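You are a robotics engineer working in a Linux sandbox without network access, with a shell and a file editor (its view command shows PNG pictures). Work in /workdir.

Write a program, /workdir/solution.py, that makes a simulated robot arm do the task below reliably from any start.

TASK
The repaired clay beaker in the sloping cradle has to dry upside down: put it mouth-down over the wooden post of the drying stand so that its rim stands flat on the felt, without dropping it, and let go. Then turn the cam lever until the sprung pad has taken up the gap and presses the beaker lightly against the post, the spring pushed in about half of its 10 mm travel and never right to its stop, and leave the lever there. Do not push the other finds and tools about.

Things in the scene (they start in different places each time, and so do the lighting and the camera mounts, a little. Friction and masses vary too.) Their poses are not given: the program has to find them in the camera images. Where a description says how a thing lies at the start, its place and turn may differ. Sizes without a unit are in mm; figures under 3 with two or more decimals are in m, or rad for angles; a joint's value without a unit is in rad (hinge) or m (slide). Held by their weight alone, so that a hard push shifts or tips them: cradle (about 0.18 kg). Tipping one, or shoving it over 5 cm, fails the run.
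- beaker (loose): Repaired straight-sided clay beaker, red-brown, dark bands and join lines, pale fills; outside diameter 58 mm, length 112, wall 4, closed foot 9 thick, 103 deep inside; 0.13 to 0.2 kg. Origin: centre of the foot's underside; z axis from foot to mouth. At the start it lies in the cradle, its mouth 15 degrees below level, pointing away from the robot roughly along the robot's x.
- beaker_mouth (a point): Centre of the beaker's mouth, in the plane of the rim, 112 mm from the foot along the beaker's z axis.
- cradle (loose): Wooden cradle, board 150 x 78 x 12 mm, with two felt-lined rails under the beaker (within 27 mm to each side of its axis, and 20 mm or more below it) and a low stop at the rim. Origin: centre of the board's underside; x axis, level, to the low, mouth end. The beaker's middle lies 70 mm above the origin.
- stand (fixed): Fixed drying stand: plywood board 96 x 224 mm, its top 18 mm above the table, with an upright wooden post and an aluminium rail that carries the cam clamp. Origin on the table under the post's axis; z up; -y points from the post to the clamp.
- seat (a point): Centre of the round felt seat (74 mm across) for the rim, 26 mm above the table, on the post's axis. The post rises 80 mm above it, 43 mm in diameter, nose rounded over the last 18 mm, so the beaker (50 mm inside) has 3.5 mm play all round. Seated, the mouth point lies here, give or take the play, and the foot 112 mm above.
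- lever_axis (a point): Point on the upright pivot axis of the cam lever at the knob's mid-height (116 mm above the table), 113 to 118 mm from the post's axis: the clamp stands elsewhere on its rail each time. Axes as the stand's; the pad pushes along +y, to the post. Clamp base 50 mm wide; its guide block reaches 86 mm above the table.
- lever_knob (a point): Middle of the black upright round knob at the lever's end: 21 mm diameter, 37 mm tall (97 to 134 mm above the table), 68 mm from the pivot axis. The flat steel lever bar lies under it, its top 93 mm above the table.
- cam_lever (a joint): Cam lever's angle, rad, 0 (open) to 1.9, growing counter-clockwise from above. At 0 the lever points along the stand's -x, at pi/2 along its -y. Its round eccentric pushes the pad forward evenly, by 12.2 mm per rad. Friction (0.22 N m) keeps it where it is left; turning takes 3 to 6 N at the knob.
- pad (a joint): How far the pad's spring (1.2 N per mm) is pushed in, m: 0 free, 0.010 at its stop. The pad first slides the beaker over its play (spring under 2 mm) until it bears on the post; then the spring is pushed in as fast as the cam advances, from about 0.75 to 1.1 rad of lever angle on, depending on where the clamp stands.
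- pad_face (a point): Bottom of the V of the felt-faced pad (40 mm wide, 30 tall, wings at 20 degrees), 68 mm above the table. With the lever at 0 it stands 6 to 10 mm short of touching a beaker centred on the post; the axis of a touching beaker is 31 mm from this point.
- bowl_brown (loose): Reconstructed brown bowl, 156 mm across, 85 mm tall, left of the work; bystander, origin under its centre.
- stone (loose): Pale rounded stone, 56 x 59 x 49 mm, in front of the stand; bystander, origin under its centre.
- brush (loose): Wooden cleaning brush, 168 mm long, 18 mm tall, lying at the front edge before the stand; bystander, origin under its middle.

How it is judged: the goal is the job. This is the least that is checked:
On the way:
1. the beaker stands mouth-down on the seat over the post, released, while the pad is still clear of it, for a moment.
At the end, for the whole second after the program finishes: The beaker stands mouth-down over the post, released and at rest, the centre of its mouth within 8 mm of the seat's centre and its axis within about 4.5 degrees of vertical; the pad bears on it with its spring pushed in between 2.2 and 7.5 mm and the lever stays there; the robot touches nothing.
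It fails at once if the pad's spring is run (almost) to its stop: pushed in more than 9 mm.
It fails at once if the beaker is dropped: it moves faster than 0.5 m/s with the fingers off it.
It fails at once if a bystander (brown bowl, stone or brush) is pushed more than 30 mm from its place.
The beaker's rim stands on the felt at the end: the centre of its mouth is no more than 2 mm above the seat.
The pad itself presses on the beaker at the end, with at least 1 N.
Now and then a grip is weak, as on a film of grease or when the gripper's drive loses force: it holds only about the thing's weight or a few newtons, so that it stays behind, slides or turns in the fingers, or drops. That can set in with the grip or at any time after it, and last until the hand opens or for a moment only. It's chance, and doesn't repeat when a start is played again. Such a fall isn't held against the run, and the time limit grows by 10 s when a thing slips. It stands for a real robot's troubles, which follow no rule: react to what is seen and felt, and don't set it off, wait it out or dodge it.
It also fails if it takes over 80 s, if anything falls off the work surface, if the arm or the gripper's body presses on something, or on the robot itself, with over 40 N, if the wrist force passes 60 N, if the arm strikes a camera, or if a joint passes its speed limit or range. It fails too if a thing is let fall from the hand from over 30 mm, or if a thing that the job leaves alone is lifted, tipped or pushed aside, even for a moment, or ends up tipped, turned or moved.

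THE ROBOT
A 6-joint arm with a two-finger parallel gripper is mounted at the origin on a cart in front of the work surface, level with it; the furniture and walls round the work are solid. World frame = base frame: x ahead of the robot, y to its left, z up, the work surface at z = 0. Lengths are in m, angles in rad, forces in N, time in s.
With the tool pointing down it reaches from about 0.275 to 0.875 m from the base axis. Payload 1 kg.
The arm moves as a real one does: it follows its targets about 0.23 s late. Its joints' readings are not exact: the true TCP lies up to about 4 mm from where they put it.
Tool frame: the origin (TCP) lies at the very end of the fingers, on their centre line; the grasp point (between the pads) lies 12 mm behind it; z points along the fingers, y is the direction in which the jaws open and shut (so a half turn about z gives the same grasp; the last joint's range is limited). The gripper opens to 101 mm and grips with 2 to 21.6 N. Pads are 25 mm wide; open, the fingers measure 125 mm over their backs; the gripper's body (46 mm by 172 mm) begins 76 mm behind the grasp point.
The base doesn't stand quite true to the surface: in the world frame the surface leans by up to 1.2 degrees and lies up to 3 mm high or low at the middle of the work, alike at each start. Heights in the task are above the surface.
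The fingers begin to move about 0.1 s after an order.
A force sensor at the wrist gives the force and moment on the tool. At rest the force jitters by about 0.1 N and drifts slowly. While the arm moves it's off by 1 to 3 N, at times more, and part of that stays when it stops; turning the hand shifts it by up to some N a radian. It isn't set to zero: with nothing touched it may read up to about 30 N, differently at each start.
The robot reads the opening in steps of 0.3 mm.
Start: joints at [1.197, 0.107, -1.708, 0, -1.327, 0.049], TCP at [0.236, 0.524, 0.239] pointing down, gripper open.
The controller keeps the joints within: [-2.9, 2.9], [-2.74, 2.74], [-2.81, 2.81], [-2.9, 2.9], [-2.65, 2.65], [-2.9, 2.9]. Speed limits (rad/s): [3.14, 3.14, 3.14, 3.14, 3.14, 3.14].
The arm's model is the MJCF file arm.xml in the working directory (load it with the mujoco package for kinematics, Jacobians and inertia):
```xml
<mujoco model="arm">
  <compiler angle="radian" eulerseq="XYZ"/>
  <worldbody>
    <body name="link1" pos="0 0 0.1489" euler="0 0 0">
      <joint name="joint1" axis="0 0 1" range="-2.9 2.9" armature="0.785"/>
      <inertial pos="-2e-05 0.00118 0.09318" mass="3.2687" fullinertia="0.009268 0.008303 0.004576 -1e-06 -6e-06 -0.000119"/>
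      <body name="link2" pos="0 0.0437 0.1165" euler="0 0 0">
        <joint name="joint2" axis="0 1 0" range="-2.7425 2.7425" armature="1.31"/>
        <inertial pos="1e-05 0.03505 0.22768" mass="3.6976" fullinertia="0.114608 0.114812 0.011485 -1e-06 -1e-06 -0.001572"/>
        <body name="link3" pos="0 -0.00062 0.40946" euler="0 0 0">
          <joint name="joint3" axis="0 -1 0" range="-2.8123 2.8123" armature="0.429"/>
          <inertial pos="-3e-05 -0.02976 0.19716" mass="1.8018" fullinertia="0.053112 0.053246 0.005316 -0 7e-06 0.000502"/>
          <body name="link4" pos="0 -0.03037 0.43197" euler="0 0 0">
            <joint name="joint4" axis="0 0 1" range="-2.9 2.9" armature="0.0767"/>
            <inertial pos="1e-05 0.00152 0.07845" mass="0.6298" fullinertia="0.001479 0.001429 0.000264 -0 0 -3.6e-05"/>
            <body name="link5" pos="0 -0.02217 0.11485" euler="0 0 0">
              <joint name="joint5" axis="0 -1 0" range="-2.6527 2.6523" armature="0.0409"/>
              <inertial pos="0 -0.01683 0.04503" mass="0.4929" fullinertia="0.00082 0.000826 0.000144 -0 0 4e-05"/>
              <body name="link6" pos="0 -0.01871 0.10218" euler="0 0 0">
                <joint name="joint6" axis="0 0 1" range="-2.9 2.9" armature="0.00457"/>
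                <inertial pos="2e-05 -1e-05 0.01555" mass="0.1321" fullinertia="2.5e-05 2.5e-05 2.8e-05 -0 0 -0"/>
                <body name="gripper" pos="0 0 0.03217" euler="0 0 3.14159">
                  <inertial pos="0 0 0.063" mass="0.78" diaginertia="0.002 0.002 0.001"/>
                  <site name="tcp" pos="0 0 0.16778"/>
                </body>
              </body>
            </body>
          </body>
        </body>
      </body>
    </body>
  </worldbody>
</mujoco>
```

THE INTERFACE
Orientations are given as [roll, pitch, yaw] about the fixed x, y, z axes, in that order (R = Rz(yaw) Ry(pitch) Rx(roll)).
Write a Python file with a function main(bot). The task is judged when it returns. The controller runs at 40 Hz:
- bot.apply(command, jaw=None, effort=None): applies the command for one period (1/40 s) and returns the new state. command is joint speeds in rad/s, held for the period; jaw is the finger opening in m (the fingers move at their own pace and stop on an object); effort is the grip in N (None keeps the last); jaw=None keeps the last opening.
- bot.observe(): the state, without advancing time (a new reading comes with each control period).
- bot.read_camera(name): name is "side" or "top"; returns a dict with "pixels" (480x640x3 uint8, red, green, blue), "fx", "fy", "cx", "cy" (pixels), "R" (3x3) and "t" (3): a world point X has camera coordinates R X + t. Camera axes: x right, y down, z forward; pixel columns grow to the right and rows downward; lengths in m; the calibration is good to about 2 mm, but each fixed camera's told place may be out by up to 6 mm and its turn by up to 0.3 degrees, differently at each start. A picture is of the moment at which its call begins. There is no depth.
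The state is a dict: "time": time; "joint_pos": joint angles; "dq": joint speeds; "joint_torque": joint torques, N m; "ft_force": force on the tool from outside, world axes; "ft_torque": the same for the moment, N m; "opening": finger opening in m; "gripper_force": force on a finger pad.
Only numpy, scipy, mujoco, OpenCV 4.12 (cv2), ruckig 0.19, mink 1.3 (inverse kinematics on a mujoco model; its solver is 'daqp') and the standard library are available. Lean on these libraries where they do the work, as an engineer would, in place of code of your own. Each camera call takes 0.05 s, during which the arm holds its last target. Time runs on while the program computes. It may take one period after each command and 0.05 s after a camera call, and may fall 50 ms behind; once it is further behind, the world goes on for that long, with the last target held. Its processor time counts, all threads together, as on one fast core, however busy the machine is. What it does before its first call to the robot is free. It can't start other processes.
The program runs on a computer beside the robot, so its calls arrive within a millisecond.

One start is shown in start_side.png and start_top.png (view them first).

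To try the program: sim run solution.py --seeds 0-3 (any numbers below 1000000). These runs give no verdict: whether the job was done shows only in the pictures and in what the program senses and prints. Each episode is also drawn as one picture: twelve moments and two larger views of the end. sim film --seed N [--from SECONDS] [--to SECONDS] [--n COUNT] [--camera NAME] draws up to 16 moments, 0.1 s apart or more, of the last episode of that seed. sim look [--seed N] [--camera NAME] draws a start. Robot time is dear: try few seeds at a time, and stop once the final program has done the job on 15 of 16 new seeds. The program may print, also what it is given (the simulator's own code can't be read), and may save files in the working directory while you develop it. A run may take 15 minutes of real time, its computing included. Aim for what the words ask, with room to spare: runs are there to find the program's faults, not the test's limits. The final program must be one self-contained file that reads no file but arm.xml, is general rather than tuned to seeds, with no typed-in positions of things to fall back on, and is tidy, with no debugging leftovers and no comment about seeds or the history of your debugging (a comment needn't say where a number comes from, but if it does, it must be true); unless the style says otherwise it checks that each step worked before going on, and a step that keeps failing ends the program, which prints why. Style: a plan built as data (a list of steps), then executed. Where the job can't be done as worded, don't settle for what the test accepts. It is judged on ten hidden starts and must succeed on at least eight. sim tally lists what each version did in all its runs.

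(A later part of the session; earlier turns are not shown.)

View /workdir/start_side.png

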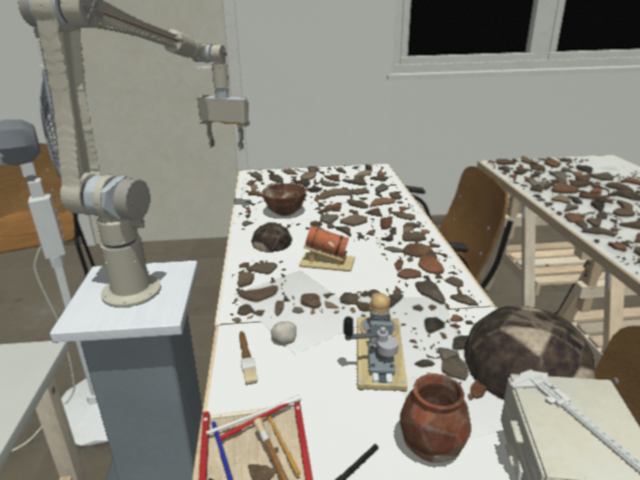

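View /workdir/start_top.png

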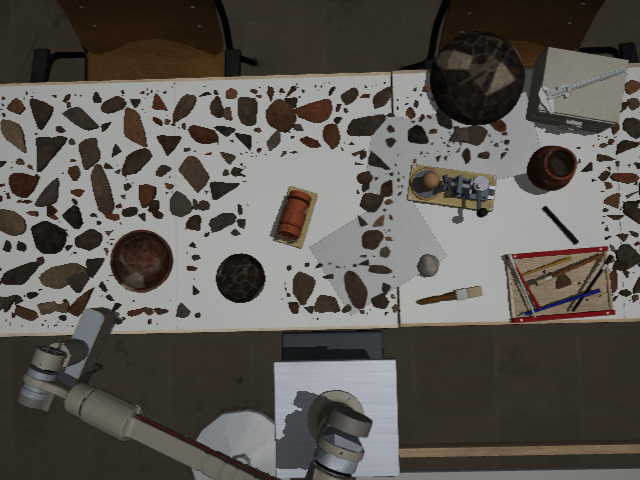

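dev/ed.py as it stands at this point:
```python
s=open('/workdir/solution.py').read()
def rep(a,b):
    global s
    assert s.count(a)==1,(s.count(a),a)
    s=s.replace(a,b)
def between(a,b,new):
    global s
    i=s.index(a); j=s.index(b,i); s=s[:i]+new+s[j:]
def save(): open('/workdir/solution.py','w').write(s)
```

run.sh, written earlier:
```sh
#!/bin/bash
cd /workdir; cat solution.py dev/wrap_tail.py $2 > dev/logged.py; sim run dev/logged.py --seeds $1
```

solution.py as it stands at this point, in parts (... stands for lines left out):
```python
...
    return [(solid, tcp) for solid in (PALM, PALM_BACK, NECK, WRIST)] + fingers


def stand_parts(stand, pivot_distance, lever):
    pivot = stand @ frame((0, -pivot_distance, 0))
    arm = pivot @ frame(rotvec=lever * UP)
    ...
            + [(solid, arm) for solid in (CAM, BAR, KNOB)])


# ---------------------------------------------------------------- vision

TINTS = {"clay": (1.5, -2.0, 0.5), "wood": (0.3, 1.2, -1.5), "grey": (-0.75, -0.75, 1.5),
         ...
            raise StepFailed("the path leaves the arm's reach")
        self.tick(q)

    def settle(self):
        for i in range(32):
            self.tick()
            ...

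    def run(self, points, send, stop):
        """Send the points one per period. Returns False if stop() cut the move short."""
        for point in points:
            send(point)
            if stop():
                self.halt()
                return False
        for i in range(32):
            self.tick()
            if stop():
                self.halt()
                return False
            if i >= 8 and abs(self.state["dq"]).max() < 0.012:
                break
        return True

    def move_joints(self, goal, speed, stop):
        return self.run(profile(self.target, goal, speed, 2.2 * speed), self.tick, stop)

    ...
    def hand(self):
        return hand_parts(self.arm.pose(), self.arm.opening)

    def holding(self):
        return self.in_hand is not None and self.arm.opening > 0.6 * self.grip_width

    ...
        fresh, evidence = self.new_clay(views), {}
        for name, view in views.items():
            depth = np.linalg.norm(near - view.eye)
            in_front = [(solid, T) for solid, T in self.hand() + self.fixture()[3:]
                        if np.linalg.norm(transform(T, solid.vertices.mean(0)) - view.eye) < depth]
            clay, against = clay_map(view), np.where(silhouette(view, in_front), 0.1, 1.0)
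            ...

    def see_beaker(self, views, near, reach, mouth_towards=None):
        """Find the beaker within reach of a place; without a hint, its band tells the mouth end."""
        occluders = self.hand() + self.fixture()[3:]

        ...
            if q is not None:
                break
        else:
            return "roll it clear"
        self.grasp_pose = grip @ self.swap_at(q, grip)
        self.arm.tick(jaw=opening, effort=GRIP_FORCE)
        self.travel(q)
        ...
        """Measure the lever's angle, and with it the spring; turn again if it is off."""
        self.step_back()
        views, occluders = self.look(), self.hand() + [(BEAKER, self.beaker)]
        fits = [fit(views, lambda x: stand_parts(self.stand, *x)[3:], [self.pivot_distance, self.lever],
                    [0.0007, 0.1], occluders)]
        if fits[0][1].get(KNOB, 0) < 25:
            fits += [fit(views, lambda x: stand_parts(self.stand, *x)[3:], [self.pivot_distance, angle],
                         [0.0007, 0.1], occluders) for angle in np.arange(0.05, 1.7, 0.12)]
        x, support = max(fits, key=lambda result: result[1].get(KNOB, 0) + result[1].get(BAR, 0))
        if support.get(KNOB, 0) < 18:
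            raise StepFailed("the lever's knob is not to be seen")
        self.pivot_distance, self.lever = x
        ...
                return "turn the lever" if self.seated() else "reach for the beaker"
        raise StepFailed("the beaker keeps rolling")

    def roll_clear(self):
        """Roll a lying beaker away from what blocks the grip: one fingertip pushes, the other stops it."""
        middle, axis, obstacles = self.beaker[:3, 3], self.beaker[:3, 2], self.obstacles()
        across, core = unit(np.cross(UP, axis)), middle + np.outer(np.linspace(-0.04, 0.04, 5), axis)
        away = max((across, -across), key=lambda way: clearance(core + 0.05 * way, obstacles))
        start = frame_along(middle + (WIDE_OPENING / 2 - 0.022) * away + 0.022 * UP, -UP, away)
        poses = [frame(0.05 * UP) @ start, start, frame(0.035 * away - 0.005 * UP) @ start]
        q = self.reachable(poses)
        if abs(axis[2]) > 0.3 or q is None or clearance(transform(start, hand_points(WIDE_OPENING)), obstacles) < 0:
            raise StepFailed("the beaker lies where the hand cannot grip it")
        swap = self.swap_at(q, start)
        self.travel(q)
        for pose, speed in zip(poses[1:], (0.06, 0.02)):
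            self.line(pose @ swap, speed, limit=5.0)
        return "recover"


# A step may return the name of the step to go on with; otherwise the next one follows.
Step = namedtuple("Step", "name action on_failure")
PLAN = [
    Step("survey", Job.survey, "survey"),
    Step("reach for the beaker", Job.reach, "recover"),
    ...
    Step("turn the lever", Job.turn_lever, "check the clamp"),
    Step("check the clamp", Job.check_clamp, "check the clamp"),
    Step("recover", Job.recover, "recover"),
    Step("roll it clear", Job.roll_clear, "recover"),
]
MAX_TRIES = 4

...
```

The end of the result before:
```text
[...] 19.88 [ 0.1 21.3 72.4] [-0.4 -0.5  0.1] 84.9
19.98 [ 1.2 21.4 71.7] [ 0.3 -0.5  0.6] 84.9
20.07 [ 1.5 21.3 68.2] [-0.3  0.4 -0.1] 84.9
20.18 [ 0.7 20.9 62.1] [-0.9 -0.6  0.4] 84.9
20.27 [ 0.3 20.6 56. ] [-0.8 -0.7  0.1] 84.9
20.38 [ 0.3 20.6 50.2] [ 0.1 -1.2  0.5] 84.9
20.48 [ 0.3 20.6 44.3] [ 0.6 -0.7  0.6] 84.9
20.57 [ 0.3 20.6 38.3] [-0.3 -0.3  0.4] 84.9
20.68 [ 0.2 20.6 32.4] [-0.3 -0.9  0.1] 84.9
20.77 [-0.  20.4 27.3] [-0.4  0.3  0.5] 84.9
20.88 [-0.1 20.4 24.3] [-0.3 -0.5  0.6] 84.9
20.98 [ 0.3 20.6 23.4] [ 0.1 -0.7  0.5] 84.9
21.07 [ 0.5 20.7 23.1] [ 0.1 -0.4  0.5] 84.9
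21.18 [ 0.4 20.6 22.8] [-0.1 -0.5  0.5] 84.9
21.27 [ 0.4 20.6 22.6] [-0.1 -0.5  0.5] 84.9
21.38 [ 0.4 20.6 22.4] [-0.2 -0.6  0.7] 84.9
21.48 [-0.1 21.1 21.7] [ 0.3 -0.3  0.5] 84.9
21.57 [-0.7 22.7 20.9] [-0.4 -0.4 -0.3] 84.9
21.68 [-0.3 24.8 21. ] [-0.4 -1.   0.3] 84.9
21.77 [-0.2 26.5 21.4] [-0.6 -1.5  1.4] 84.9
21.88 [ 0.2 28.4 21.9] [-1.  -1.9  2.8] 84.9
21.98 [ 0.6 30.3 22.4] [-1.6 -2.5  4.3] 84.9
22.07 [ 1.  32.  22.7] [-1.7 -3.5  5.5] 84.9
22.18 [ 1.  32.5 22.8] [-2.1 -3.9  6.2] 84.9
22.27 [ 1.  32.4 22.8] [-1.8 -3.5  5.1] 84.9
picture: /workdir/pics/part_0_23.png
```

```bash
cd /workdir; cat > dev/h.py <<'E'
def hook(spy):
    i=[s.name for s in PLAN].index('carry it to the post'); old=PLAN[i].action; done=[]
    def carry(job):
        if done: return old(job)
        done.append(1); a=job.arm
        job.line(frame(.03*UP)@a.pose(),.15)
        B=job.cradle@frame((0,-.085,.035),(0,np.pi/2,0)); T=B@np.linalg.inv(job.in_hand)
        if T[2,2]>-.5: T=B@frame(rotvec=np.pi*UP)@np.linalg.inv(job.in_hand)
        job.line(frame(.08*UP)@T,.15); job.line(frame(-.004*UP)@T,.08); a.jaws(.064,20); job.in_hand=None
        job.line(frame(.06*UP)@a.pose(),.1)
        g0=job.grips; n=[]
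        job.grips=lambda: g0() if n else n.append(1) or []
        raise StepFailed('laid beside the cradle')
    PLAN[i]=PLAN[i]._replace(action=carry)
E
dev/run.sh 2 dev/h.py
```

```text
seed 2: ran (39.57 s, 1.29 s of it while the program computed)
  peaks (forces smoothed over 0.04 s; joint_speed as a share of its limit): {'wrist_N': 6.82, 'joint_speed': 0.44}
  printed:
      0.0 survey         off [0. 0. 0.] seat [342.1  29.5  75. ] d 115.69 lev 0.090 spr -10.60 [ 0. 10.]
            hand True [1.7 4.4 4.8] [101, 90, 50]
      6.6   held: slid 0.6 turned 0.1 H [11.3  0.1 -0.8] [45.  0.] seat [341.7  51.4  75. ] {'sup': [96, 2], 'score': np.float64(0.65)}
    'carry it to the post' failed: the path leaves the arm's reach.
     10.0 recover        off [1.7 4.4 4.8] seat [256.7  88.9  90.2] d 115.69 lev 0.090 spr -10.60 
            hand True [3.9 1.9 2.2] [122, 85, 26]
     16.6   held: slid 0.9 turned 0.6 H [10.5  0.2 -1.3] [45.6  0.3] seat [  3.6 109.3   0.6] {'sup': [74, 40], 'score': np.float64(0.52)}
     17.9   held: slid 1.6 turned 0.1 H [11.5 -0.4 -0.1] [45.5  0.5] seat [ 0.8 87.3  0.1] {'sup': [77, 35], 'score': np.float64(0.51)}
     17.9 lower it       off [3.9 1.9 2.2] seat [1.2 0.9 0.2] d 115.69 lev 0.090 spr -10.60 
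     24.3 check the seat off [3.9 1.9 2.2] seat [0.3 0.1 0.8] d 115.69 lev 0.090 spr -10.60 
     26.5 turn the lever off [3.9 1.9 2.2] seat [0.3 0.1 0.8] d 115.69 lev 1.379 spr 5.13 
    Done: lever at 1.37 rad, spring pushed in about 5.2 mm.
     36.1 check the clam off [3.9 1.9 2.2] seat [4.5 0.2 0.5] d 115.56 lev 1.370 spr 5.16 
    log 22cb52
seed 2 drawn, picture: /workdir/pics/film_35_2.png
1 run
```

```bash
cd /workdir; sed -i 's/frame((0,-.085,.035),(0,np.pi\/2,0))/frame((0,-.083,.047),(0,np.pi\/2+.26,0))/; /if T\[2,2\]/d; s/T=B@np.linalg.inv(job.in_hand)/T=job.grasp_pose.copy(); T[:3,3]+=B[:3,3]-(job.grasp_pose@job.in_hand)[:3,3]/' dev/h.py; dev/run.sh 4 dev/h.py
```

```text
seed 4: ran (61.72 s, 2.04 s of it while the program computed)
  peaks (forces smoothed over 0.04 s; joint_speed as a share of its limit): {'wrist_N': 7.34, 'joint_speed': 0.44}
  printed:
      0.0 survey         off [0. 0. 0.] seat [327.7  29.5  75. ] d 115.21 lev 0.187 spr -8.93 [1. 7.]
            hand True [-4.6  0.4  5.2] [96, 84, 61]
      7.0   held: slid 1.0 turned 0.3 H [11.   0.8 -1.2] [44.7 -0.1] seat [327.2  51.4  74.7] {'sup': [66, 2], 'score': np.float64(0.67)}
    'carry it to the post' failed: laid beside the cradle.
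     13.3 recover        off [-4.6  0.4  5.2] seat [275.4   2.1  89.6] d 115.21 lev 0.187 spr -8.93 
    'roll it clear' failed: the hand met something on its way.
     22.6 recover        off [-4.6  0.4  5.2] seat [268.8   3.   89.9] d 115.21 lev 0.187 spr -8.93 
            hand True [-4.9  2.1  5.1] [129, 84, 79]
     33.1   held: slid 0.8 turned 0.5 H [-10.2  -1.    5.4] [-45.5   0.1] seat [268.4  24.6  90.4] {'sup': [101], 'score': np.float64(0.78)}
            hand True [-3.7 -2.2  0.7] [108, 65, 25]
     39.2   held: slid 1.9 turned 1.0 H [-11.7   0.1   5.5] [-46.4  -0.4] seat [  7.  105.7   1. ] {'sup': [84, 36], 'score': np.float64(0.47)}
     40.4   held: slid 0.8 turned 0.2 H [-11.9  -0.1   6.2] [-46.2  -0.4] seat [ 0.4 88.   0.2] {'sup': [79, 34], 'score': np.float64(0.46)}
     40.4 lower it       off [-3.7 -2.2  0.7] seat [0.8 1.3 0.3] d 115.21 lev 0.187 spr -8.93 
     46.8 check the seat off [-3.7 -2.2  0.7] seat [0.8 0.1 0.7] d 115.21 lev 0.187 spr -8.93 
     49.0 turn the lever off [-3.7 -2.2  0.7] seat [0.8 0.1 0.7] d 115.21 lev 1.345 spr 5.20 
    Done: lever at 1.33 rad, spring pushed in about 5.1 mm.
     58.3 check the clam off [-3.7 -2.2  0.7] seat [ 3.8 -0.   0.9] d 115.13 lev 1.331 spr 5.10 
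    log a91458
seed 4 drawn, picture: /workdir/pics/film_36_4.png
1 run
```

```bash
cd /workdir/dev; python - <<'E'
from ed import *
between('        start = frame_along(middle + (WIDE','        q = self.reachable(poses)','''        # The fingertip's edge follows the point it touches up to the top; a level push would jam.
        turns = np.radians([-42, -20, 0])
        tips = BEAKER_RADIUS * (np.outer(turns - turns[0] + np.sin(turns), away) + np.outer(np.cos(turns), UP))
        start, *rolling = (frame_along(middle + tip + WIDE_OPENING / 2 * away - 0.002 * UP, -UP, away) for tip in tips)
        start = frame(0.002 * UP - 0.003 * away) @ start
        poses = [frame(0.05 * UP) @ start, start] + rolling
''')
rep('''        for pose, speed in zip(poses[1:], (0.06, 0.02)):
            self.line(pose @ swap, speed, limit=5.0)
''','''        for pose in poses[1:]:
            self.line(pose @ swap, 0.04, limit=7.0)
''')
save()
E
cd ..; dev/run.sh 4 dev/h.py
```

```text
seed 4: ran (75.31 s, 2.38 s of it while the program computed)
  peaks (forces smoothed over 0.04 s; joint_speed as a share of its limit): {'wrist_N': 10.4, 'joint_speed': 0.44}
  printed:
      0.0 survey         off [0. 0. 0.] seat [327.7  29.5  75. ] d 115.21 lev 0.187 spr -8.93 [1. 7.]
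            hand True [-4.6  0.4  5.2] [97, 85, 59]
      7.0   held: slid 1.1 turned 0.5 H [11.2  0.9 -1.2] [44.5 -0.1] seat [327.1  51.3  74.5] {'sup': [70, 2], 'score': np.float64(0.67)}
    'carry it to the post' failed: laid beside the cradle.
     13.3 recover        off [-4.6  0.4  5.2] seat [275.8   2.3  89.8] d 115.21 lev 0.187 spr -8.93 
    'roll it clear' failed: the hand met something on its way.
     23.0 recover        off [-4.6  0.4  5.2] seat [285.4   3.   90.2] d 115.21 lev 0.187 spr -8.93 
     33.5 recover        off [-4.6  0.4  5.2] seat [285.4   3.   90.2] d 115.21 lev 0.187 spr -8.93 
    'recover' failed: the hand met something on its way.
     35.0 recover        off [-4.6  0.4  5.2] seat [289.4   3.5  90.2] d 115.21 lev 0.187 spr -8.93 
            hand True [-6.   0.5  6.1] [118, 88, 62]
     45.6   held: slid 1.1 turned 0.3 H [-11.   -1.6   5.2] [-44.6   0.1] seat [288.2  24.6  89.9] {'sup': [94, 1], 'score': np.float64(0.8)}
            hand True [-3.5 -2.2  1.2] [117, 64, 22]
     52.8   held: slid 2.3 turned 1.2 H [-12.7  -0.1   5.2] [-45.8  -0.3] seat [  6.4 104.9   1.2] {'sup': [82, 34], 'score': np.float64(0.46)}
     54.0   held: slid 0.9 turned 0.1 H [-13.2  -0.3   5.9] [-45.7  -0.4] seat [ 0.1 87.8  0. ] {'sup': [80, 32], 'score': np.float64(0.45)}
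     54.0 lower it       off [-3.5 -2.2  1.2] seat [0.7 1.1 0.2] d 115.21 lev 0.187 spr -8.93 
     60.4 check the seat off [-3.5 -2.2  1.2] seat [1.  0.  0.7] d 115.21 lev 0.187 spr -8.93 
     62.7 turn the lever off [-3.5 -2.2  1.2] seat [1.  0.  0.7] d 115.21 lev 1.345 spr 5.20 
    Done: lever at 1.33 rad, spring pushed in about 5.1 mm.
     71.9 check the clam off [-3.5 -2.2  1.2] seat [ 4.2 -0.   0.8] d 115.13 lev 1.328 spr 5.07 
    log a91458
seed 4 drawn, picture: /workdir/pics/film_37_4.png
1 run
```

```bash
cd /workdir/dev; python - <<'E'
from ed import *
import ed
between('\n    def roll_clear','\n\n# A step may','')
rep('    Step("roll it clear", Job.roll_clear, "recover"),\n','')
rep('            return "roll it clear"\n','            raise StepFailed("the beaker lies where the hand cannot grip it")\n')
between('def stand_parts','# ---------------------------------------------------------------- vision','''def clamp_parts(stand, pivot_distance, lever):
    pivot = stand @ frame((0, -pivot_distance, 0))
    turning = pivot @ frame(rotvec=lever * UP)
    return [(solid, pivot) for solid in CLAMP] + [(solid, turning) for solid in (CAM, BAR, KNOB)]


def stand_parts(stand, pivot_distance, lever):
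    return [(solid, stand) for solid in (BOARD, FELT, POST)] + clamp_parts(stand, pivot_distance, lever)


''')
ed.s=ed.s.replace('self.hand() + self.fixture()[3:]','self.occluders()')
rep('''    def holding(self):''','''    def occluders(self):
        return self.hand() + clamp_parts(self.stand, self.pivot_distance, self.lever)

    def holding(self):''')
between('        fits = [fit(views','        if support.get(KNOB, 0) < 18','''
        def fit_from(angle):
            return fit(views, lambda x: clamp_parts(self.stand, *x), [self.pivot_distance, angle],
                       [0.0007, 0.1], occluders)

        fits = [fit_from(self.lever)]
        if fits[0][1].get(KNOB, 0) < 28:        # the knob is not where the hand left it
            fits += [fit_from(angle) for angle in np.arange(0.05, 1.9, 0.1)]
        x, support = max(fits, key=lambda result: result[1].get(KNOB, 0) + result[1].get(BAR, 0))
''')
between('    def settle(self)','    def halt','''    def settle(self, stop=lambda: False):
        """Wait for the arm to come to rest. Returns False if stop() turned true first."""
        for i in range(32):
            self.tick()
            if stop():
                return False
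            if i >= 8 and abs(self.state["dq"]).max() < 0.012:
                break
        return True

''')
between('        for point in points:\n            send','    def move_joints','''        for point in points:
            send(point)
            if stop():
                break
        else:
            if self.settle(stop):
                return True
        self.halt()
        return False

''')
rep('< 130:','< 110:')
save()
E
cd ..; cat solution.py; awk 'length>120' solution.py
```

```bash
cd /workdir; cat > dev/h.py <<'E'
def hook(spy):
    old=PLAN[0].action
    def only(job):
        try: old(job)
        finally: print('SUP',[n for n in spy.notes if n[0]=='fit'][-1][3])
        return 'done'
    PLAN[0]=PLAN[0]._replace(action=only)
E
dev/run.sh 100-129 dev/h.py | grep -E 'survey|SUP|log|fail|rror' | paste - - - | sed 's/  */ /g; s/off \[0. 0. 0.\]//'
```

```text
"""Stand the beaker mouth-down over the drying post, then clamp it with the cam lever.

Everything is located by fitting solid models to the edges in both cameras. The hand is
fitted the same way, which ties the cameras' frame to the arm's. PLAN, at the end of the
file, lists the steps; each one checks its own result.
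"""
from collections import namedtuple
from functools import lru_cache
from itertools import product

import cv2
import mink
import mujoco
import numpy as np
from ruckig import InputParameter, Ruckig, Synchronization, Trajectory
from scipy.optimize import differential_evolution, least_squares
from scipy.spatial import ConvexHull
from scipy.spatial.transform import Rotation

cv2.setNumThreads(1)

DT = 1 / 40
CAMERAS = ("top", "side")
UP = np.array([0.0, 0.0, 1.0])
START_JOINTS = np.array([1.197, 0.107, -1.708, 0, -1.327, 0.049])

BEAKER_RADIUS, BEAKER_LENGTH = 0.029, 0.112
CRADLE_HEIGHT, CRADLE_SLOPE = 0.070, np.radians(15)
SEAT_HEIGHT, POST_TOP, POST_RADIUS, PLAY = 0.026, 0.106, 0.0215, 0.0035
PIVOT_DISTANCE, PAD_GAP = 0.1155, 0.008       # both with the clamp in the middle of its range
LEVER_LENGTH, KNOB_WIDTH, CAM_RATE = 0.068, 0.021, 0.0122
SPRING_GOAL, SPRING_TOLERANCE = 0.005, 0.0008
PAD_DEPTH = 0.012                             # from the fingertips back to the grasp point


class StepFailed(Exception):
    """A step did not do what it should."""


# ---------------------------------------------------------------- geometry

def unit(v):
    return v / np.linalg.norm(v, axis=-1, keepdims=True)


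def angle_between(a, b):
    return np.arccos(np.clip(unit(a) @ unit(b), -1, 1))


def frame(position=(0, 0, 0), rotvec=(0, 0, 0)):
    T = np.eye(4)
    T[:3, :3] = cv2.Rodrigues(np.array(rotvec, float))[0]
    T[:3, 3] = position
    return T


def frame_along(position, z, y_hint=None):
    """Frame with the given z axis, and its y axis as near to y_hint as can be."""
    z = unit(z)
    x = unit(np.cross(np.eye(3)[np.argmin(abs(z))] if y_hint is None else y_hint, z))
    T = frame(position)
    T[:3, :3] = np.column_stack([x, np.cross(z, x), z])
    return T


def transform(T, points):
    return np.asarray(points) @ T[:3, :3].T + T[:3, 3]


TURN_OVER = frame(rotvec=(np.pi, 0, 0))


class Solid:
    """Convex solid. One with a tint (the colour that sets it off) has its outline fitted.

    A sharp outline is finally placed by brightness; one that shadows run along, by tint alone.
    """

    def __init__(self, vertices, tint=None, sharp=True):
        self.vertices = np.array(vertices, float)
        self.planes = np.unique(ConvexHull(self.vertices).equations.round(6), axis=0)
        self.tint, self.sharp = tint, sharp

    def blocks(self, points, eye):
        """Which of the points it hides from the eye, all in its own frame."""
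        normals, offsets = self.planes[:, :3], self.planes[:, 3]
        height = points @ normals.T + offsets
        rate = (eye - points) @ normals.T + 1e-12
        crossing = -height / rate
        enter = np.where(rate < 0, crossing, 0).max(1)
        leave = np.where(rate > 0, crossing, 1).min(1)
        return np.maximum(enter, 0) < leave

    def distance(self, points):
        """A lower bound of each point's distance from it."""
        return (points @ self.planes[:, :3].T + self.planes[:, 3]).max(1)


def box(xs, ys, zs, tint=None, sharp=True):
    return Solid([(x, y, z) for x in xs for y in ys for z in zs], tint, sharp)


def turned(profile, tint=None, sides=32, centres=((0, 0),)):
    """Solid of revolution about z from (radius, z) pairs, swept over several centres."""
    angles = np.linspace(0, 2 * np.pi, sides, endpoint=False)
    return Solid([(x + r * np.cos(a), y + r * np.sin(a), z)
                  for x, y in centres for r, z in profile for a in angles], tint)


def rounded_top(radius, bottom, top, rounding):
    return [(radius, bottom)] + [(radius - rounding * (1 - np.cos(a)), top - rounding * (1 - np.sin(a)))
                                 for a in np.linspace(0, np.pi / 2, 5)]


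# The beaker's frame here is at its middle, z towards the mouth. The clamp's parts are
# placed from the lever's pivot, the hand's from the TCP.
BEAKER = turned([(BEAKER_RADIUS, -BEAKER_LENGTH / 2), (BEAKER_RADIUS, BEAKER_LENGTH / 2)], "clay")
FOOT = turned([(BEAKER_RADIUS, -BEAKER_LENGTH / 2 - 0.0001), (BEAKER_RADIUS, -BEAKER_LENGTH / 2)], "clay")
CRADLE = [box((-0.075, 0.075), (-0.039, 0.039), (0, 0.012)),
          Solid([(x, y, z) for x, top in ((-0.065, 0.066), (0.06, 0.033)) for y in (-0.027, 0.027) for z in (0, top)])]
BOARD = box((-0.048, 0.048), (-0.179, 0.045), (0.0178, 0.018), "wood", sharp=False)
FELT = turned([(0.037, SEAT_HEIGHT - 0.0005), (0.037, SEAT_HEIGHT)], "grey")
POST = turned(rounded_top(POST_RADIUS, SEAT_HEIGHT, POST_TOP, 0.018), "wood", 24)
CLAMP = [box((-0.025, 0.025), (-0.042, 0.056), (0.018, 0.036)),              # base
         box((-0.0225, 0.0225), (0.039, 0.049), (0.036, 0.080)),             # guide block
         box((-0.021, 0.021), (0.060, 0.084), (0.052, 0.084)),               # pad
         box((-0.0225, 0.0225), (0.039, 0.049), (0.0858, 0.086), "steel"),   # guide block's top
         turned([(0.0105, 0.076), (0.0105, 0.090)], sides=12),               # hub
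         turned([(0.011, 0.0948), (0.011, 0.095)], "steel", 16)]           # hub's top
CAM = turned([(0.019, 0.0778), (0.019, 0.078)], "steel", 24, [(0.0085, -0.0104)])
BAR = box((-LEVER_LENGTH, -0.012), (-0.0055, 0.0055), (0.088, 0.093), "dark")
KNOB = turned(rounded_top(KNOB_WIDTH / 2, 0.097, 0.134, 0.008), "dark", 16, [(-LEVER_LENGTH, 0)])
PALM_CORNERS = [(x, y) for x in (-0.013, 0.013) for y in (-0.076, 0.076)]
PALM = turned([(0.0095, -0.091), (0.0095, -0.163)], "any", 16, PALM_CORNERS)
PALM_BACK = turned([(0.008, -0.1635), (0.008, -0.1637)], "blue", 16, PALM_CORNERS)
FINGER = box((-0.0125, 0.0125), (-0.005, 0.005), (-0.088, 0), "dark")
NECK = turned([(0.025, -0.164), (0.025, -0.27)], sides=10)
WRIST = turned([(0.07, -0.265), (0.07, -0.34)], sides=10)


def hand_parts(tcp, opening):
    fingers = [(FINGER, tcp @ frame((0, side * (opening / 2 + 0.005), 0))) for side in (-1, 1)]
    return [(solid, tcp) for solid in (PALM, PALM_BACK, NECK, WRIST)] + fingers


def clamp_parts(stand, pivot_distance, lever):
    pivot = stand @ frame((0, -pivot_distance, 0))
    turning = pivot @ frame(rotvec=lever * UP)
    return [(solid, pivot) for solid in CLAMP] + [(solid, turning) for solid in (CAM, BAR, KNOB)]


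def stand_parts(stand, pivot_distance, lever):
    return [(solid, stand) for solid in (BOARD, FELT, POST)] + clamp_parts(stand, pivot_distance, lever)


# ---------------------------------------------------------------- vision

TINTS = {"clay": (1.5, -2.0, 0.5), "wood": (0.3, 1.2, -1.5), "grey": (-0.75, -0.75, 1.5),
         "dark": (-0.25, -0.25, -0.25), "steel": (0.0, 0.0, 1.0), "blue": (-2.0, 0.0, 2.0)}
GAMMA = 2.2
Edges = namedtuple("Edges", "camera part points normals pixels")


class View:
    """One picture, balanced so that the table is white; extrinsic maps world to camera."""

    def __init__(self, shot, white=None, correction=np.eye(4)):
        self.K = np.array([[shot["fx"], 0, shot["cx"]], [0, shot["fy"], shot["cy"]], [0, 0, 1]])
        told = frame(shot["t"])
        told[:3, :3] = shot["R"]
        self.extrinsic = correction @ told
        self.eye = np.linalg.inv(self.extrinsic)[:3, 3]
        self.image = np.asarray(shot["pixels"], np.float32)
        if white is None:
            table = self.from_above(self.image, 0).reshape(-1, 3)[::7]
            white = np.median(table[table.sum(1) > np.percentile(table.sum(1), 60)], axis=0)
        self.white = white
        self.image = self.image / white

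    def project(self, points, correction=np.eye(4)):
        p = transform(correction @ self.extrinsic, points) @ self.K.T
        return p[..., :2] / p[..., 2:]

    def channel(self, tint):
        return self.image @ np.float32(TINTS[tint])

    def from_above(self, image, height):
        """The image as a map of the work area, at the given height."""
        plane = self.extrinsic[:3] @ np.vstack([MAP_TO_WORLD, [0, 0, height], [0, 0, 1]])
        return cv2.warpPerspective(image, self.K @ plane, MAP_SIZE,
                                   flags=cv2.INTER_LINEAR | cv2.WARP_INVERSE_MAP)


MAP_STEP, MAP_SIZE = 0.004, (170, 330)
MAP_TO_WORLD = np.array([[MAP_STEP, 0, 0.25], [0, MAP_STEP, -0.66]])


def sample(image, pixels):
    """Bilinear lookup of a 2-D array of (column, row) pairs."""
    return cv2.remap(image, np.float32(pixels), None, cv2.INTER_LINEAR, borderMode=cv2.BORDER_REPLICATE)


def hidden(points, eye, parts):
    result = np.zeros(len(points), bool)
    for solid, T in parts:
        inverse = np.linalg.inv(T)
        result |= solid.blocks(transform(inverse, points), transform(inverse, eye))
    return result


def outline(view, solid, T, others, correction):
    """The visible silhouette: points in the solid's frame, their pixels and outward normals."""
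    corners = view.project(transform(T, solid.vertices), correction)
    ring = ConvexHull(corners).vertices
    ring = np.append(ring, ring[0])
    sides = np.diff(corners[ring], axis=0)
    lengths = np.linalg.norm(sides, axis=1)
    along = np.append(0, np.cumsum(lengths))
    marks = np.arange(0.5, along[-1], 1.5)
    side = np.searchsorted(along, marks) - 1
    share = ((marks - along[side]) / lengths[side])[:, None]
    points = solid.vertices[ring[side]] * (1 - share) + solid.vertices[ring[side + 1]] * share
    normals = unit(sides[side][:, ::-1] * (1, -1))
    world = transform(T, points)
    outward = 0.003 * normals @ view.extrinsic[:2, :3]
    nearer = world + 0.002 * unit(view.eye - world)
    seen = ~hidden(np.vstack([nearer + outward, nearer - outward]), view.eye, others).reshape(2, -1).any(0)
    return points[seen], view.project(world[seen], correction), normals[seen]


def edge_strength(view, tint, centres, normals, sharp=False):
    """How much the picture changes across an outline, at several places for each normal.

    The change in the tint finds the right edge; the change in light (sharp) places it best.
    """
    inside, outside = (sample(view.image, centres + side * normals[:, None]) for side in (-0.75, 0.75))
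    if tint == "any":
        tinted = 0.5 * np.linalg.norm(inside - outside, axis=2)
    else:
        tinted = (inside - outside) @ np.float32(TINTS[tint])
    return np.linalg.norm(inside ** GAMMA - outside ** GAMMA, axis=2) * (tinted > 0) if sharp else tinted


def best_shift(view, outlines, reach):
    """The shift in pixels that lays the outlines best on the picture's edges."""
    shifts = np.mgrid[-reach:reach + 1, -reach:reach + 1].reshape(2, -1).T
    score = np.zeros(len(shifts))
    for tint, pixels, normals in outlines:
        score += np.clip(edge_strength(view, tint, pixels[:, None] + shifts, normals), -0.1, 0.1).sum(0)
    return shifts[score.argmax()]


def match_edges(views, parts, corrections, occluders, reach, shift_reach):
    """Pair the outline of every tinted part with the edges near it."""
    offsets = np.arange(-reach, reach + 0.01, 0.25)
    found = []
    for name, view in views.items():
        outlines = {}
        for i, (solid, T) in enumerate(parts):
            if solid.tint:
                others = parts[:i] + parts[i + 1:] + occluders
                points, pixels, normals = outline(view, solid, T, others, corrections[name])
                if len(points):
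                    outlines[i] = points, (solid.tint, pixels, normals)
        shift = best_shift(view, [o for _, o in outlines.values()], shift_reach) if shift_reach else 0
        for i, (points, (tint, pixels, normals)) in outlines.items():
            centres = (pixels + shift)[:, None] + offsets[:, None] * normals[:, None]
            strength = edge_strength(view, tint, centres, normals, reach <= 2 and parts[i][0].sharp)
            peak = strength.argmax(1)
            top = strength.max(1, keepdims=True)
            weight = np.maximum(strength - 0.7 * top, 0) * (abs(offsets - offsets[peak][:, None]) <= 1.25) + 1e-9
            at = (weight @ offsets / weight.sum(1))[:, None]
            good = (top[:, 0] > 0.03) & (peak > 0) & (peak < len(offsets) - 1)
            found.append(Edges(name, i, points[good], normals[good], (pixels + shift + at * normals)[good]))
    return found


def fit(views, model, start, sigma, occluders=(), shift_reach=0, cameras=None, guess=None):
    """Fit model(x) -> [(solid, pose)] to the pictures, with a prior of start +- sigma.

    cameras(x), if given, yields corrections of the cameras' poses, fitted along with it.
    Returns x and the number of edge points that agree with it, per solid.
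    """
    start, sigma = np.array(start, float), np.array(sigma, float)
    cameras = cameras or (lambda x: dict.fromkeys(views, np.eye(4)))

    def misses(x, edges):
        parts, corrections = model(x), cameras(x)
        return [((views[e.camera].project(transform(parts[e.part][1], e.points), corrections[e.camera])
                  - e.pixels) * e.normals).sum(1) for e in edges]

    def residuals(z, edges):
        miss = np.concatenate(misses(start + z * sigma, edges) + [np.zeros(0)])
        return np.append(0.5 * np.sign(miss) * np.sqrt(np.log1p((miss / 0.5) ** 2)), z)

    z = np.zeros(len(start)) if guess is None else (guess - start) / sigma
    for reach, shift in ((3, shift_reach), (3, 0), (2, 0), (1.75, 0)):
        x = start + z * sigma
        edges = match_edges(views, model(x), cameras(x), list(occluders), reach, shift)
        z = least_squares(residuals, z, args=(edges,), max_nfev=12, ftol=1e-3).x
    x = start + z * sigma
    parts, support = model(x), {}
    for e, miss in zip(edges, misses(x, edges)):
        solid = parts[e.part][0]
        support[solid] = support.get(solid, 0) + int((abs(miss) < 0.8).sum())
    return x, support


def search_stand(view):
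    """Rough (x, y, yaw) of the stand: its wooden board with the grey felt and clamp on it."""
    wood = np.clip(view.from_above(view.channel("wood"), 0.018), 0, 0.3)
    half = 36
    grid = np.mgrid[-half:half + 1, -half:half + 1][::-1].reshape(2, -1).T * MAP_STEP
    middle = BOARD.vertices.mean(0)[:2]
    best = (-1, None)
    for yaw in np.radians(np.arange(-180, 180, 4)):
        turn = frame(rotvec=yaw * UP)[:2, :2]
        x, y = (grid @ turn + middle).T
        on_board = BOARD.distance(np.column_stack([x, y, np.full_like(x, 0.0179)])) < 0
        radius = np.hypot(x, y)
        covered = ((radius < 0.037) & (radius > POST_RADIUS)) | ((abs(x) < 0.025) & (y < -0.03) & (y > -0.165))
        template = np.float32(on_board & ~covered).reshape(2 * half + 1, -1)
        _, score, _, corner = cv2.minMaxLoc(cv2.matchTemplate(wood, template, cv2.TM_CCOEFF_NORMED))
        if score > best[0]:
            centre = MAP_TO_WORLD @ (corner[0] + half, corner[1] + half, 1)
            best = (score, [*(centre - turn @ middle), yaw])
    if best[0] < 0.5:
        raise StepFailed("the stand is not in sight")
< truncated lines 329-759 >
...eachable([pose]))

    # ---- steps

    def survey(self):
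        """Find stand, clamp and beaker, and bring the two cameras into agreement on them."""
        shots = {name: self.bot.read_camera(name) for name in CAMERAS}
        views = {name: View(shot) for name, shot in shots.items()}

        def cameras(x):
            return {"top": frame(x[8:11], x[11:14]), "side": frame(x[14:17], x[17:20])}

        def stand(x):
            return stand_parts(table_pose(*x[:3], x[3:6]), x[6], x[7])

        def corrected(x):
            return {name: View(shots[name], views[name].white, cameras(x)[name]) for name in CAMERAS}

        prior = np.r_[search_stand(views["top"]), 0, 0, 0, PIVOT_DISTANCE, 0.12, np.zeros(12)]
        sigma = np.r_[0.01, 0.01, 0.05, 0.002, 0.012, 0.012, 0.002, 0.1, np.tile([0.003] * 3 + [0.0025] * 3, 2)]
        x, _ = fit(views, stand, prior, sigma, shift_reach=10, cameras=cameras)
        aligned = corrected(x)
        evidence = {name: cv2.GaussianBlur(1.8 * clay_map(view) - 0.8, (0, 0), 1.2) for name, view in aligned.items()}
        rough, _ = search_free_beaker(aligned, evidence, search_clay(aligned["top"]), 0.04)
        rough = rough if rough[2, 2] < 0 else rough @ TURN_OVER

        def cradle(x):
            return table_pose(*x[20:23], x[3:6])

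        def beaker(x):
            return cradle(x) @ frame(CRADLE_HEIGHT * UP, (0, np.pi / 2 + CRADLE_SLOPE, 0))

        place = [rough[0, 3], rough[1, 3], np.arctan2(rough[1, 2], rough[0, 2])]
        x, support = fit(views, lambda x: stand(x) + [(BEAKER, beaker(x))], np.r_[prior, place],
                         np.r_[sigma, 0.01, 0.01, 0.1], cameras=cameras, guess=np.r_[x, place])
        if any(support.get(part, 0) < least for part, least in ((BOARD, 120), (POST, 25), (KNOB, 25), (BEAKER, 70))):
            raise StepFailed("the stand and the beaker do not match the pictures")
        self.stand, self.pivot_distance, self.lever = stand(x)[0][1], x[6], x[7]
        self.cradle, self.beaker = cradle(x), beaker(x)
        self.corrections, self.first_views = cameras(x), corrected(x)
        self.clutter = {name: (cv2.dilate(clay_map(view), None) > 0) & ~silhouette(view, [(BEAKER, self.beaker)])
                        for name, view in self.first_views.items()}

    def grips(self):
        """Slanting grips from the foot end, the best first: (approach pose, grip pose, opening)."""
        middle, axis = self.beaker[:3, 3], self.beaker[:3, 2]
        upright, obstacles, found = abs(axis[2]) > 0.9, self.obstacles(), []
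        level = frame_along(middle, axis, np.cross(UP, -middle if upright else axis))
        rolls = range(-180, 180, 45) if upright else (0, -15, 15, -30, 30)
        for slant, roll, (rank, style) in product((35, 45, 55, 65), rolls, enumerate(GRIP_STYLES)):
            from_foot, bite, opening = style
            grip = (level @ frame((from_foot - BEAKER_LENGTH / 2) * UP, np.radians(roll) * UP)
                    @ frame(rotvec=(0, np.radians(slant), 0)) @ frame(bite * UP))
            approach = frame(0.05 * UP) @ grip @ frame(-0.05 * UP)
            points = np.vstack([transform(T, hand_points(opening)) for T in (grip, (grip + approach) / 2)])
            if grip[2, 2] < -0.6 and clearance(points, obstacles) > 0.003:
                cost = abs(slant - 45) + (0.1 if upright else 0.6) * abs(roll) + 12 * rank
                found.append((cost, approach, grip, opening))
        return [grip[1:] for grip in sorted(found, key=lambda grip: grip[0])]

    def reach(self):
        """Go to where the best reachable grip begins, and see where the hand really is."""
        for approach, grip, opening in self.grips()[:25]:
            q = self.reachable([approach, grip])
            if q is not None:
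                break
        else:
            raise StepFailed("the beaker lies where the hand cannot grip it")
        self.grasp_pose = grip @ self.swap_at(q, grip)
        self.arm.tick(jaw=opening, effort=GRIP_FORCE)
        self.travel(q)
        if not self.see_hand(self.look()) and not self.arm.offset.any():
            raise StepFailed("the hand is not to be seen")

    def grasp(self):
        self.line(self.grasp_pose, 0.08, limit=5.0)
        self.arm.jaws(0, 6.0)
        self.arm.jaws(0, GRIP_FORCE)
        if abs(self.arm.opening - 2 * BEAKER_RADIUS) > 0.005:
            raise StepFailed(f"the fingers closed to {self.arm.opening * 1000:.0f} mm, not on the beaker")
        self.grip_width, self.in_hand = self.arm.opening, np.linalg.inv(self.arm.pose()) @ self.beaker

    def lift(self):
        """Raise the beaker a little and see that it came along; if not, set it back."""
        def slipping():
            return self.arm.opening < self.grip_width - 0.0015

        if self.arm.move_line(frame(TEST_LIFT * UP) @ self.grasp_pose, 0.05, slipping):
            slid, turned_by = self.see_held_beaker(self.look())
            if slid < 0.006 and turned_by < np.radians(7):
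                return
        if self.holding():
            self.arm.move_line(self.grasp_pose, 0.02, self.arm.guard(4.0))
        self.let_go()
        raise StepFailed("the beaker slipped in the fingers")

    def carry(self):
        """Turn the beaker mouth-down on the way to the post, the hand leaning over the clamp."""
        def awkwardness(spin):
            tool = np.linalg.inv(self.stand) @ self.hand_over_post(spin, 0)
            return abs(tool[1, 1]) - tool[1, 2]

        hover = POST_TOP - SEAT_HEIGHT + 0.03
        for spin in sorted(np.radians(np.arange(0, 360, 10)), key=awkwardness):
            low = self.hand_over_post(spin, 0)
            if clearance(transform(low, hand_points(WIDE_OPENING)), self.fixture()) < 0.005:
                continue
            q = self.reachable([self.hand_over_post(spin, hover), low], either_way=False)
            if q is not None:
                break
        else:
            raise StepFailed("the beaker cannot be brought over the post as it is held")
        rise = 0.10 - transform(self.arm.pose() @ self.in_hand, BEAKER.vertices)[:, 2].min()
        if rise > 0:
            self.line(frame(rise * UP) @ self.arm.pose(), 0.15)
        if self.holding():
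            self.travel(q)
        if not self.holding():
            raise StepFailed("the beaker has left the fingers")

    def align(self):
        """Centre the mouth just over the post's nose, by what the cameras see of it."""
        nose = POST_TOP - SEAT_HEIGHT
        self.beaker = self.arm.pose() @ self.in_hand
        for attempt in range(5):
            views = self.look()
            if attempt == 0:
                self.see_hand(views)
            self.see_held_beaker(views)
            off_axis, height, tilt = self.seating()
            if height < nose - 0.01 and off_axis < 0.008 and tilt < np.radians(8):
                return
            if height < nose + 0.015 and off_axis < 0.0012 and tilt < np.radians(1.5):
                return
            if tilt > np.radians(20):
                self.line(frame(max(nose + 0.05 - height, 0) * UP) @ self.arm.pose(), 0.1)
                self.carry()
                continue
            if height < nose + 0.005:
                self.line(frame((nose + 0.012 - height) * UP) @ self.arm.pose(), 0.06)
            heading = (np.linalg.inv(self.stand) @ self.beaker)[:2, 0]
            self.line(self.hand_over_post(np.arctan2(heading[1], heading[0]), nose + 0.008), 0.06)
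        raise StepFailed("the beaker does not stay centred over the post")

    def lower(self):
        """Slide the beaker down the post, giving way sideways, until its rim is felt to land."""
        arm, up = self.arm, self.stand[:3, 2]
        rest, force, pose = arm.resting_force(), np.zeros(3), arm.forward(arm.target)
        height, speed = self.seating()[1], 0.0
        while height > -0.008 and force @ up < 3.0 and self.holding():
            speed = min(speed + 0.2 * DT, 0.025 if height > 0.06 else 0.05, max(0.007, 1.6 * (height - 0.002)))
            sideways = force - (force @ up) * up
            push = np.linalg.norm(sideways) + 1e-9
            give = sideways / push * np.clip(0.0015 * (push - 1.5), 0, 0.006)
            pose = frame((give - speed * up) * DT) @ pose
            height -= speed * DT
            arm.servo(pose)
            force += 0.5 * (arm.state["ft_force"] - rest - force)
        arm.halt()
        self.beaker = arm.pose() @ self.in_hand
        if force @ up < 3.0 or abs(self.seating()[1]) > 0.004:
            self.see_held_beaker(self.look())
        off_axis, height, _ = self.seating()
        if off_axis > 0.009 or height > 0.006:
            if height > 0.06:
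                self.line(frame(0.02 * up) @ arm.pose(), 0.05, limit=25.0)
            raise StepFailed(f"the beaker stopped {height * 1000:.0f} mm above the seat")

    def let_go(self):
        self.arm.jaws(WIDE_OPENING, GRIP_FORCE)
        self.in_hand = None
        self.line(frame(0.04 * UP) @ self.arm.pose() @ frame(-0.04 * UP), 0.15)

    def check_seat(self):
        self.step_back()
        self.see_beaker(self.look(), transform(self.stand, (SEAT_HEIGHT + BEAKER_LENGTH / 2) * UP), 0.03, -UP)
        if not self.seated():
            raise StepFailed("the beaker does not stand on the seat")

    def turn_lever(self):
        """Take the knob between the fingers, with a little play, and push it along its arc."""
        arm, play = self.arm, 0.0015

        def at_knob(angle, lift=0.0):
            return (self.stand @ frame((0, -self.pivot_distance, 0), angle * UP)
                    @ frame((-LEVER_LENGTH, 0, 0.106 + lift)) @ TURN_OVER)

        start, turn = self.lever, (SPRING_GOAL - self.spring()) / CAM_RATE
        q = self.reachable([at_knob(start, 0.05)] + [at_knob(start + s * turn) for s in (0, 0.5, 1, 1.2)])
        if q is None:
            raise StepFailed("the lever is out of reach")
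        swap = self.swap_at(q, at_knob(start))
        arm.tick(jaw=KNOB_OPENING, effort=GRIP_FORCE)
        self.travel(q)
        try:
            self.line(at_knob(start) @ swap, 0.07, limit=5.0)
            arm.jaws(0, 8.0)
            if abs(arm.opening - KNOB_WIDTH) > 0.004:
                raise StepFailed(f"the fingers closed to {arm.opening * 1000:.0f} mm, not on the knob")
            # The knob has centred the hand on itself; that shift tells on the angle less as the lever turns.
            goal = start + turn + (self.lever_at_hand() - start) * np.cos(turn)
            arm.jaws(KNOB_WIDTH + play, GRIP_FORCE)
            self.push_lever(lambda angle: at_knob(angle) @ swap, start, goal)
        finally:
            self.lever = self.lever_at_hand()
            arm.halt()
            arm.jaws(KNOB_OPENING, GRIP_FORCE)
            self.line(frame(0.05 * UP) @ arm.pose(), 0.15)

    def push_lever(self, pose_at, angle, goal):
        """The arm yields under the load, so its target leads until the hand itself is at the goal."""
        blocked, direction, rate = self.arm.guard(14.0), np.sign(goal - self.lever_at_hand()), 0.0
        while (left := direction * (goal - self.lever_at_hand())) > 0:
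            rate = min(rate + 2 * DT, 0.55, 0.06 + 1.5 * left)
            angle += direction * rate * DT
            self.arm.servo(pose_at(angle))
            if blocked() or direction * (angle - goal) > 0.22:
                raise StepFailed("the lever resists")

    def lever_at_hand(self):
        x, y, _ = transform(np.linalg.inv(self.stand), self.arm.pose()[:3, 3])
        return np.arctan2(-y - self.pivot_distance, -x)

    def check_clamp(self):
        """Measure the lever's angle, and with it the spring; turn again if it is off."""
        self.step_back()
        views, occluders = self.look(), self.hand() + [(BEAKER, self.beaker)]

        def fit_from(angle):
            return fit(views, lambda x: clamp_parts(self.stand, *x), [self.pivot_distance, angle],
                       [0.0007, 0.1], occluders)

        fits = [fit_from(self.lever)]
        if fits[0][1].get(KNOB, 0) < 28:        # the knob is not where the hand left it
            fits += [fit_from(angle) for angle in np.arange(0.05, 1.9, 0.1)]
        x, support = max(fits, key=lambda result: result[1].get(KNOB, 0) + result[1].get(BAR, 0))
        if support.get(KNOB, 0) < 18:
            raise StepFailed("the lever's knob is not to be seen")
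        self.pivot_distance, self.lever = x
        if abs(self.spring() - SPRING_GOAL) > SPRING_TOLERANCE:
            return "turn the lever"
        self.see_beaker(views, self.beaker[:3, 3], 0.02, -UP)
        if not self.seated():
            raise StepFailed("the clamped beaker does not stand on the seat")
        print(f"Done: lever at {self.lever:.2f} rad, spring pushed in about {self.spring() * 1000:.1f} mm.")
        return "done"

    def recover(self):
        """After a slip: go on if the beaker is still held, else clear the view and find it."""
        if self.holding():
            self.beaker = self.arm.pose() @ self.in_hand
            return "centre it" if self.seating()[0] < 0.04 else "carry it to the post"
        self.let_go()
        self.travel(START_JOINTS)
        for _ in range(8):
            before, views = self.beaker[:3, 3], self.look()
            self.see_beaker(views, search_clay(views["top"], self.new_clay(views)["top"]), 0.07)
            if np.linalg.norm(self.beaker[:3, 3] - before) < 0.0015:
                return "turn the lever" if self.seated() else "reach for the beaker"
        raise StepFailed("the beaker keeps rolling")


# A step may return the name of the step to go on with; otherwise the next one follows.
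Step = namedtuple("Step", "name action on_failure")
PLAN = [
    Step("survey", Job.survey, "survey"),
    Step("reach for the beaker", Job.reach, "recover"),
    Step("grip it", Job.grasp, "recover"),
    Step("lift it", Job.lift, "recover"),
    Step("carry it to the post", Job.carry, "recover"),
    Step("centre it", Job.align, "recover"),
    Step("lower it", Job.lower, "recover"),
    Step("let go", Job.let_go, "recover"),
    Step("check the seat", Job.check_seat, "recover"),
    Step("turn the lever", Job.turn_lever, "check the clamp"),
    Step("check the clamp", Job.check_clamp, "check the clamp"),
    Step("recover", Job.recover, "recover"),
]
MAX_TRIES = 4


def main(bot):
    job, names = Job(bot), [step.name for step in PLAN]
    tries, name, trouble = dict.fromkeys(names, 0), names[0], "it did not settle"
    while name != "done":
        index = names.index(name)
        tries[name] += 1
        if tries[name] > MAX_TRIES:
            print(f"Giving up at '{name}': {trouble}.")
            return
        try:
            name = PLAN[index].action(job) or names[index + 1]
        except StepFailed as failure:
            print(f"'{name}' failed: {failure}.")
            name, trouble = PLAN[index].on_failure, failure
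                if q[-1] is not None and all(j[4] < -0.2 for j in q) and abs(np.diff(q[1:], axis=0)).max(initial=0) < 1.2:
```

```text
 0.0 survey  seat [285.8 29.5 75. ] d 114.77 lev 0.118 spr -9.33 [ 2. 14.]	 SUP [279, 57, 54, 58, 25, 41, 54, 37, 132]	 log 4151fa
 0.0 survey  seat [391.1 29.5 75. ] d 115.19 lev 0.171 spr -9.11 [-6. 13.]	 SUP [262, 57, 58, 61, 23, 47, 54, 47, 136]	 log a715c2
 0.0 survey  seat [358.2 29.5 75. ] d 114.51 lev 0.185 spr -8.26 [-3. 21.]	 SUP [261, 57, 63, 58, 29, 41, 49, 44, 121]	 log bf6647
 0.0 survey  seat [274.7 29.5 75. ] d 115.08 lev 0.061 spr -10.33 [0. 9.]	 SUP [268, 65, 53, 50, 25, 40, 48, 35, 134]	 log 4feee3
 0.0 survey  seat [335.3 29.5 75. ] d 114.36 lev 0.040 spr -9.87 [ 6. 14.]	 SUP [207, 67, 66, 50, 24, 44, 39, 47, 139]	 log ca2e6c
 0.0 survey  seat [433.5 29.5 75. ] d 116.18 lev 0.071 spr -11.31 [-0. 10.]	 SUP [270, 67, 51, 48, 24, 38, 44, 47, 119]	 log e071c0
 0.0 survey  seat [379.2 29.5 75. ] d 113.82 lev 0.050 spr -9.21 [ 1. 17.]	 SUP [265, 63, 59, 53, 22, 45, 49, 44, 114]	 log d948d6
 0.0 survey  seat [330. 29.5 75. ] d 116.77 lev 0.146 spr -10.98 [ 2. 12.]	 SUP [280, 68, 48, 59, 25, 46, 48, 44, 150]	 log 8bb829
 0.0 survey  seat [357.6 29.5 75. ] d 115.47 lev 0.200 spr -9.03 [ 1. 14.]	 SUP [250, 66, 57, 51, 27, 41, 47, 41, 141]	 log 288711
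 0.0 survey  seat [392.4 29.5 75. ] d 114.62 lev 0.148 spr -8.82 [ 1. 12.]	 SUP [278, 58, 67, 60, 26, 48, 55, 50, 117]	 log c070b2
 0.0 survey  seat [312.9 29.5 75. ] d 116.47 lev 0.109 spr -11.14 [ 0. 17.]	 SUP [239, 59, 58, 53, 24, 37, 54, 44, 143]	 log 9249dd
 0.0 survey  seat [402.7 29.5 75. ] d 116.76 lev 0.068 spr -11.92 [-2. 11.]	 SUP [193, 65, 56, 48, 19, 38, 51, 48, 142]	 log 166dba
 0.0 survey  seat [426.2 29.5 75. ] d 113.59 lev 0.199 spr -7.16 [-0. 12.]	 SUP [231, 70, 57, 40, 21, 40, 39, 45, 116]	 log 8cd774
 0.0 survey  seat [335.5 29.5 75. ] d 115.58 lev 0.056 spr -10.91 [-1. 8.]	 SUP [279, 62, 56, 56, 27, 39, 50, 44, 126]	 log a66516
 0.0 survey  seat [437.9 29.5 75. ] d 115.17 lev 0.055 spr -10.49 [ 3. 14.]	 SUP [293, 63, 62, 60, 24, 49, 46, 46, 126]	 log 367374
 0.0 survey  seat [447.8 29.5 75. ] d 115.42 lev 0.079 spr -10.45 [-3. 13.]	 SUP [284, 64, 67, 55, 26, 44, 48, 49, 142]	 log bdc876
 0.0 survey  seat [394.6 29.5 75. ] d 113.19 lev 0.001 spr -9.19 [-5. 12.]	 SUP [277, 60, 56, 55, 23, 44, 52, 46, 119]	 log 46e267
 0.0 survey  seat [413.6 29.5 75. ] d 117.93 lev 0.151 spr -12.09 [6. 7.]	 SUP [245, 61, 49, 59, 23, 39, 57, 48, 121]	 log bfba70
 0.0 survey  seat [374.5 29.5 75. ] d 114.53 lev 0.092 spr -9.41 [-1. 12.]	 SUP [286, 43, 62, 59, 25, 44, 50, 47, 114]	 log 88cf81
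 0.0 survey  seat [337.6 29.5 75. ] d 116.01 lev 0.116 spr -10.59 [-4. 9.]	 SUP [272, 61, 66, 50, 24, 46, 43, 46, 141]	 log 5731a0
 0.0 survey  seat [428.1 29.5 75. ] d 115.84 lev 0.103 spr -10.59 [-2. 15.]	 SUP [275, 58, 53, 53, 23, 48, 47, 46, 131]	 log 86cc65
 0.0 survey  seat [301.4 29.5 75. ] d 113.75 lev 0.163 spr -7.76 [ 3. 12.]	 SUP [285, 63, 48, 50, 30, 42, 40, 48, 158]	 log 75f52e
 0.0 survey  seat [387.6 29.5 75. ] d 114.80 lev 0.164 spr -8.80 [ 0. 20.]	 SUP [271, 68, 64, 47, 23, 38, 45, 41, 128]	 log cea861
 0.0 survey  seat [363. 29.5 75. ] d 113.91 lev 0.157 spr -7.99 [-2. 11.]	 SUP [252, 64, 58, 49, 25, 40, 50, 48, 114]	 log 8ff0c1
 0.0 survey  seat [383.8 29.5 75. ] d 113.41 lev 0.139 spr -7.71 [ 5. 13.]	 SUP [266, 63, 50, 44, 23, 41, 35, 44, 139]	 log 176398
 0.0 survey  seat [313.4 29.5 75. ] d 116.41 lev 0.059 spr -11.69 [ 2. 13.]	 SUP [287, 72, 56, 55, 25, 45, 52, 47, 125]	 log a7677f
 0.0 survey  seat [372.1 29.5 75. ] d 116.71 lev 0.038 spr -12.25 [ 1. 14.]	 SUP [267, 50, 52, 51, 24, 41, 42, 42, 112]	 log ab51d8
 0.0 survey  seat [394. 29.5 75. ] d 113.50 lev 0.153 spr -7.64 [-0. 13.]	 SUP [267, 61, 51, 49, 18, 47, 58, 46, 143]	 log a540b7
 0.0 survey  seat [406.9 29.5 75. ] d 114.04 lev 0.020 spr -9.79 [-1. 12.]	 SUP [284, 45, 57, 51, 25, 42, 50, 46, 127]	 log 62e414
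 0.0 survey  seat [510.6 29.5 75. ] d 117.04 lev 0.182 spr -10.83 [ 2. 15.]	 SUP [214, 66, 64, 48, 24, 38, 44, 50, 126]	 log 26271a
```

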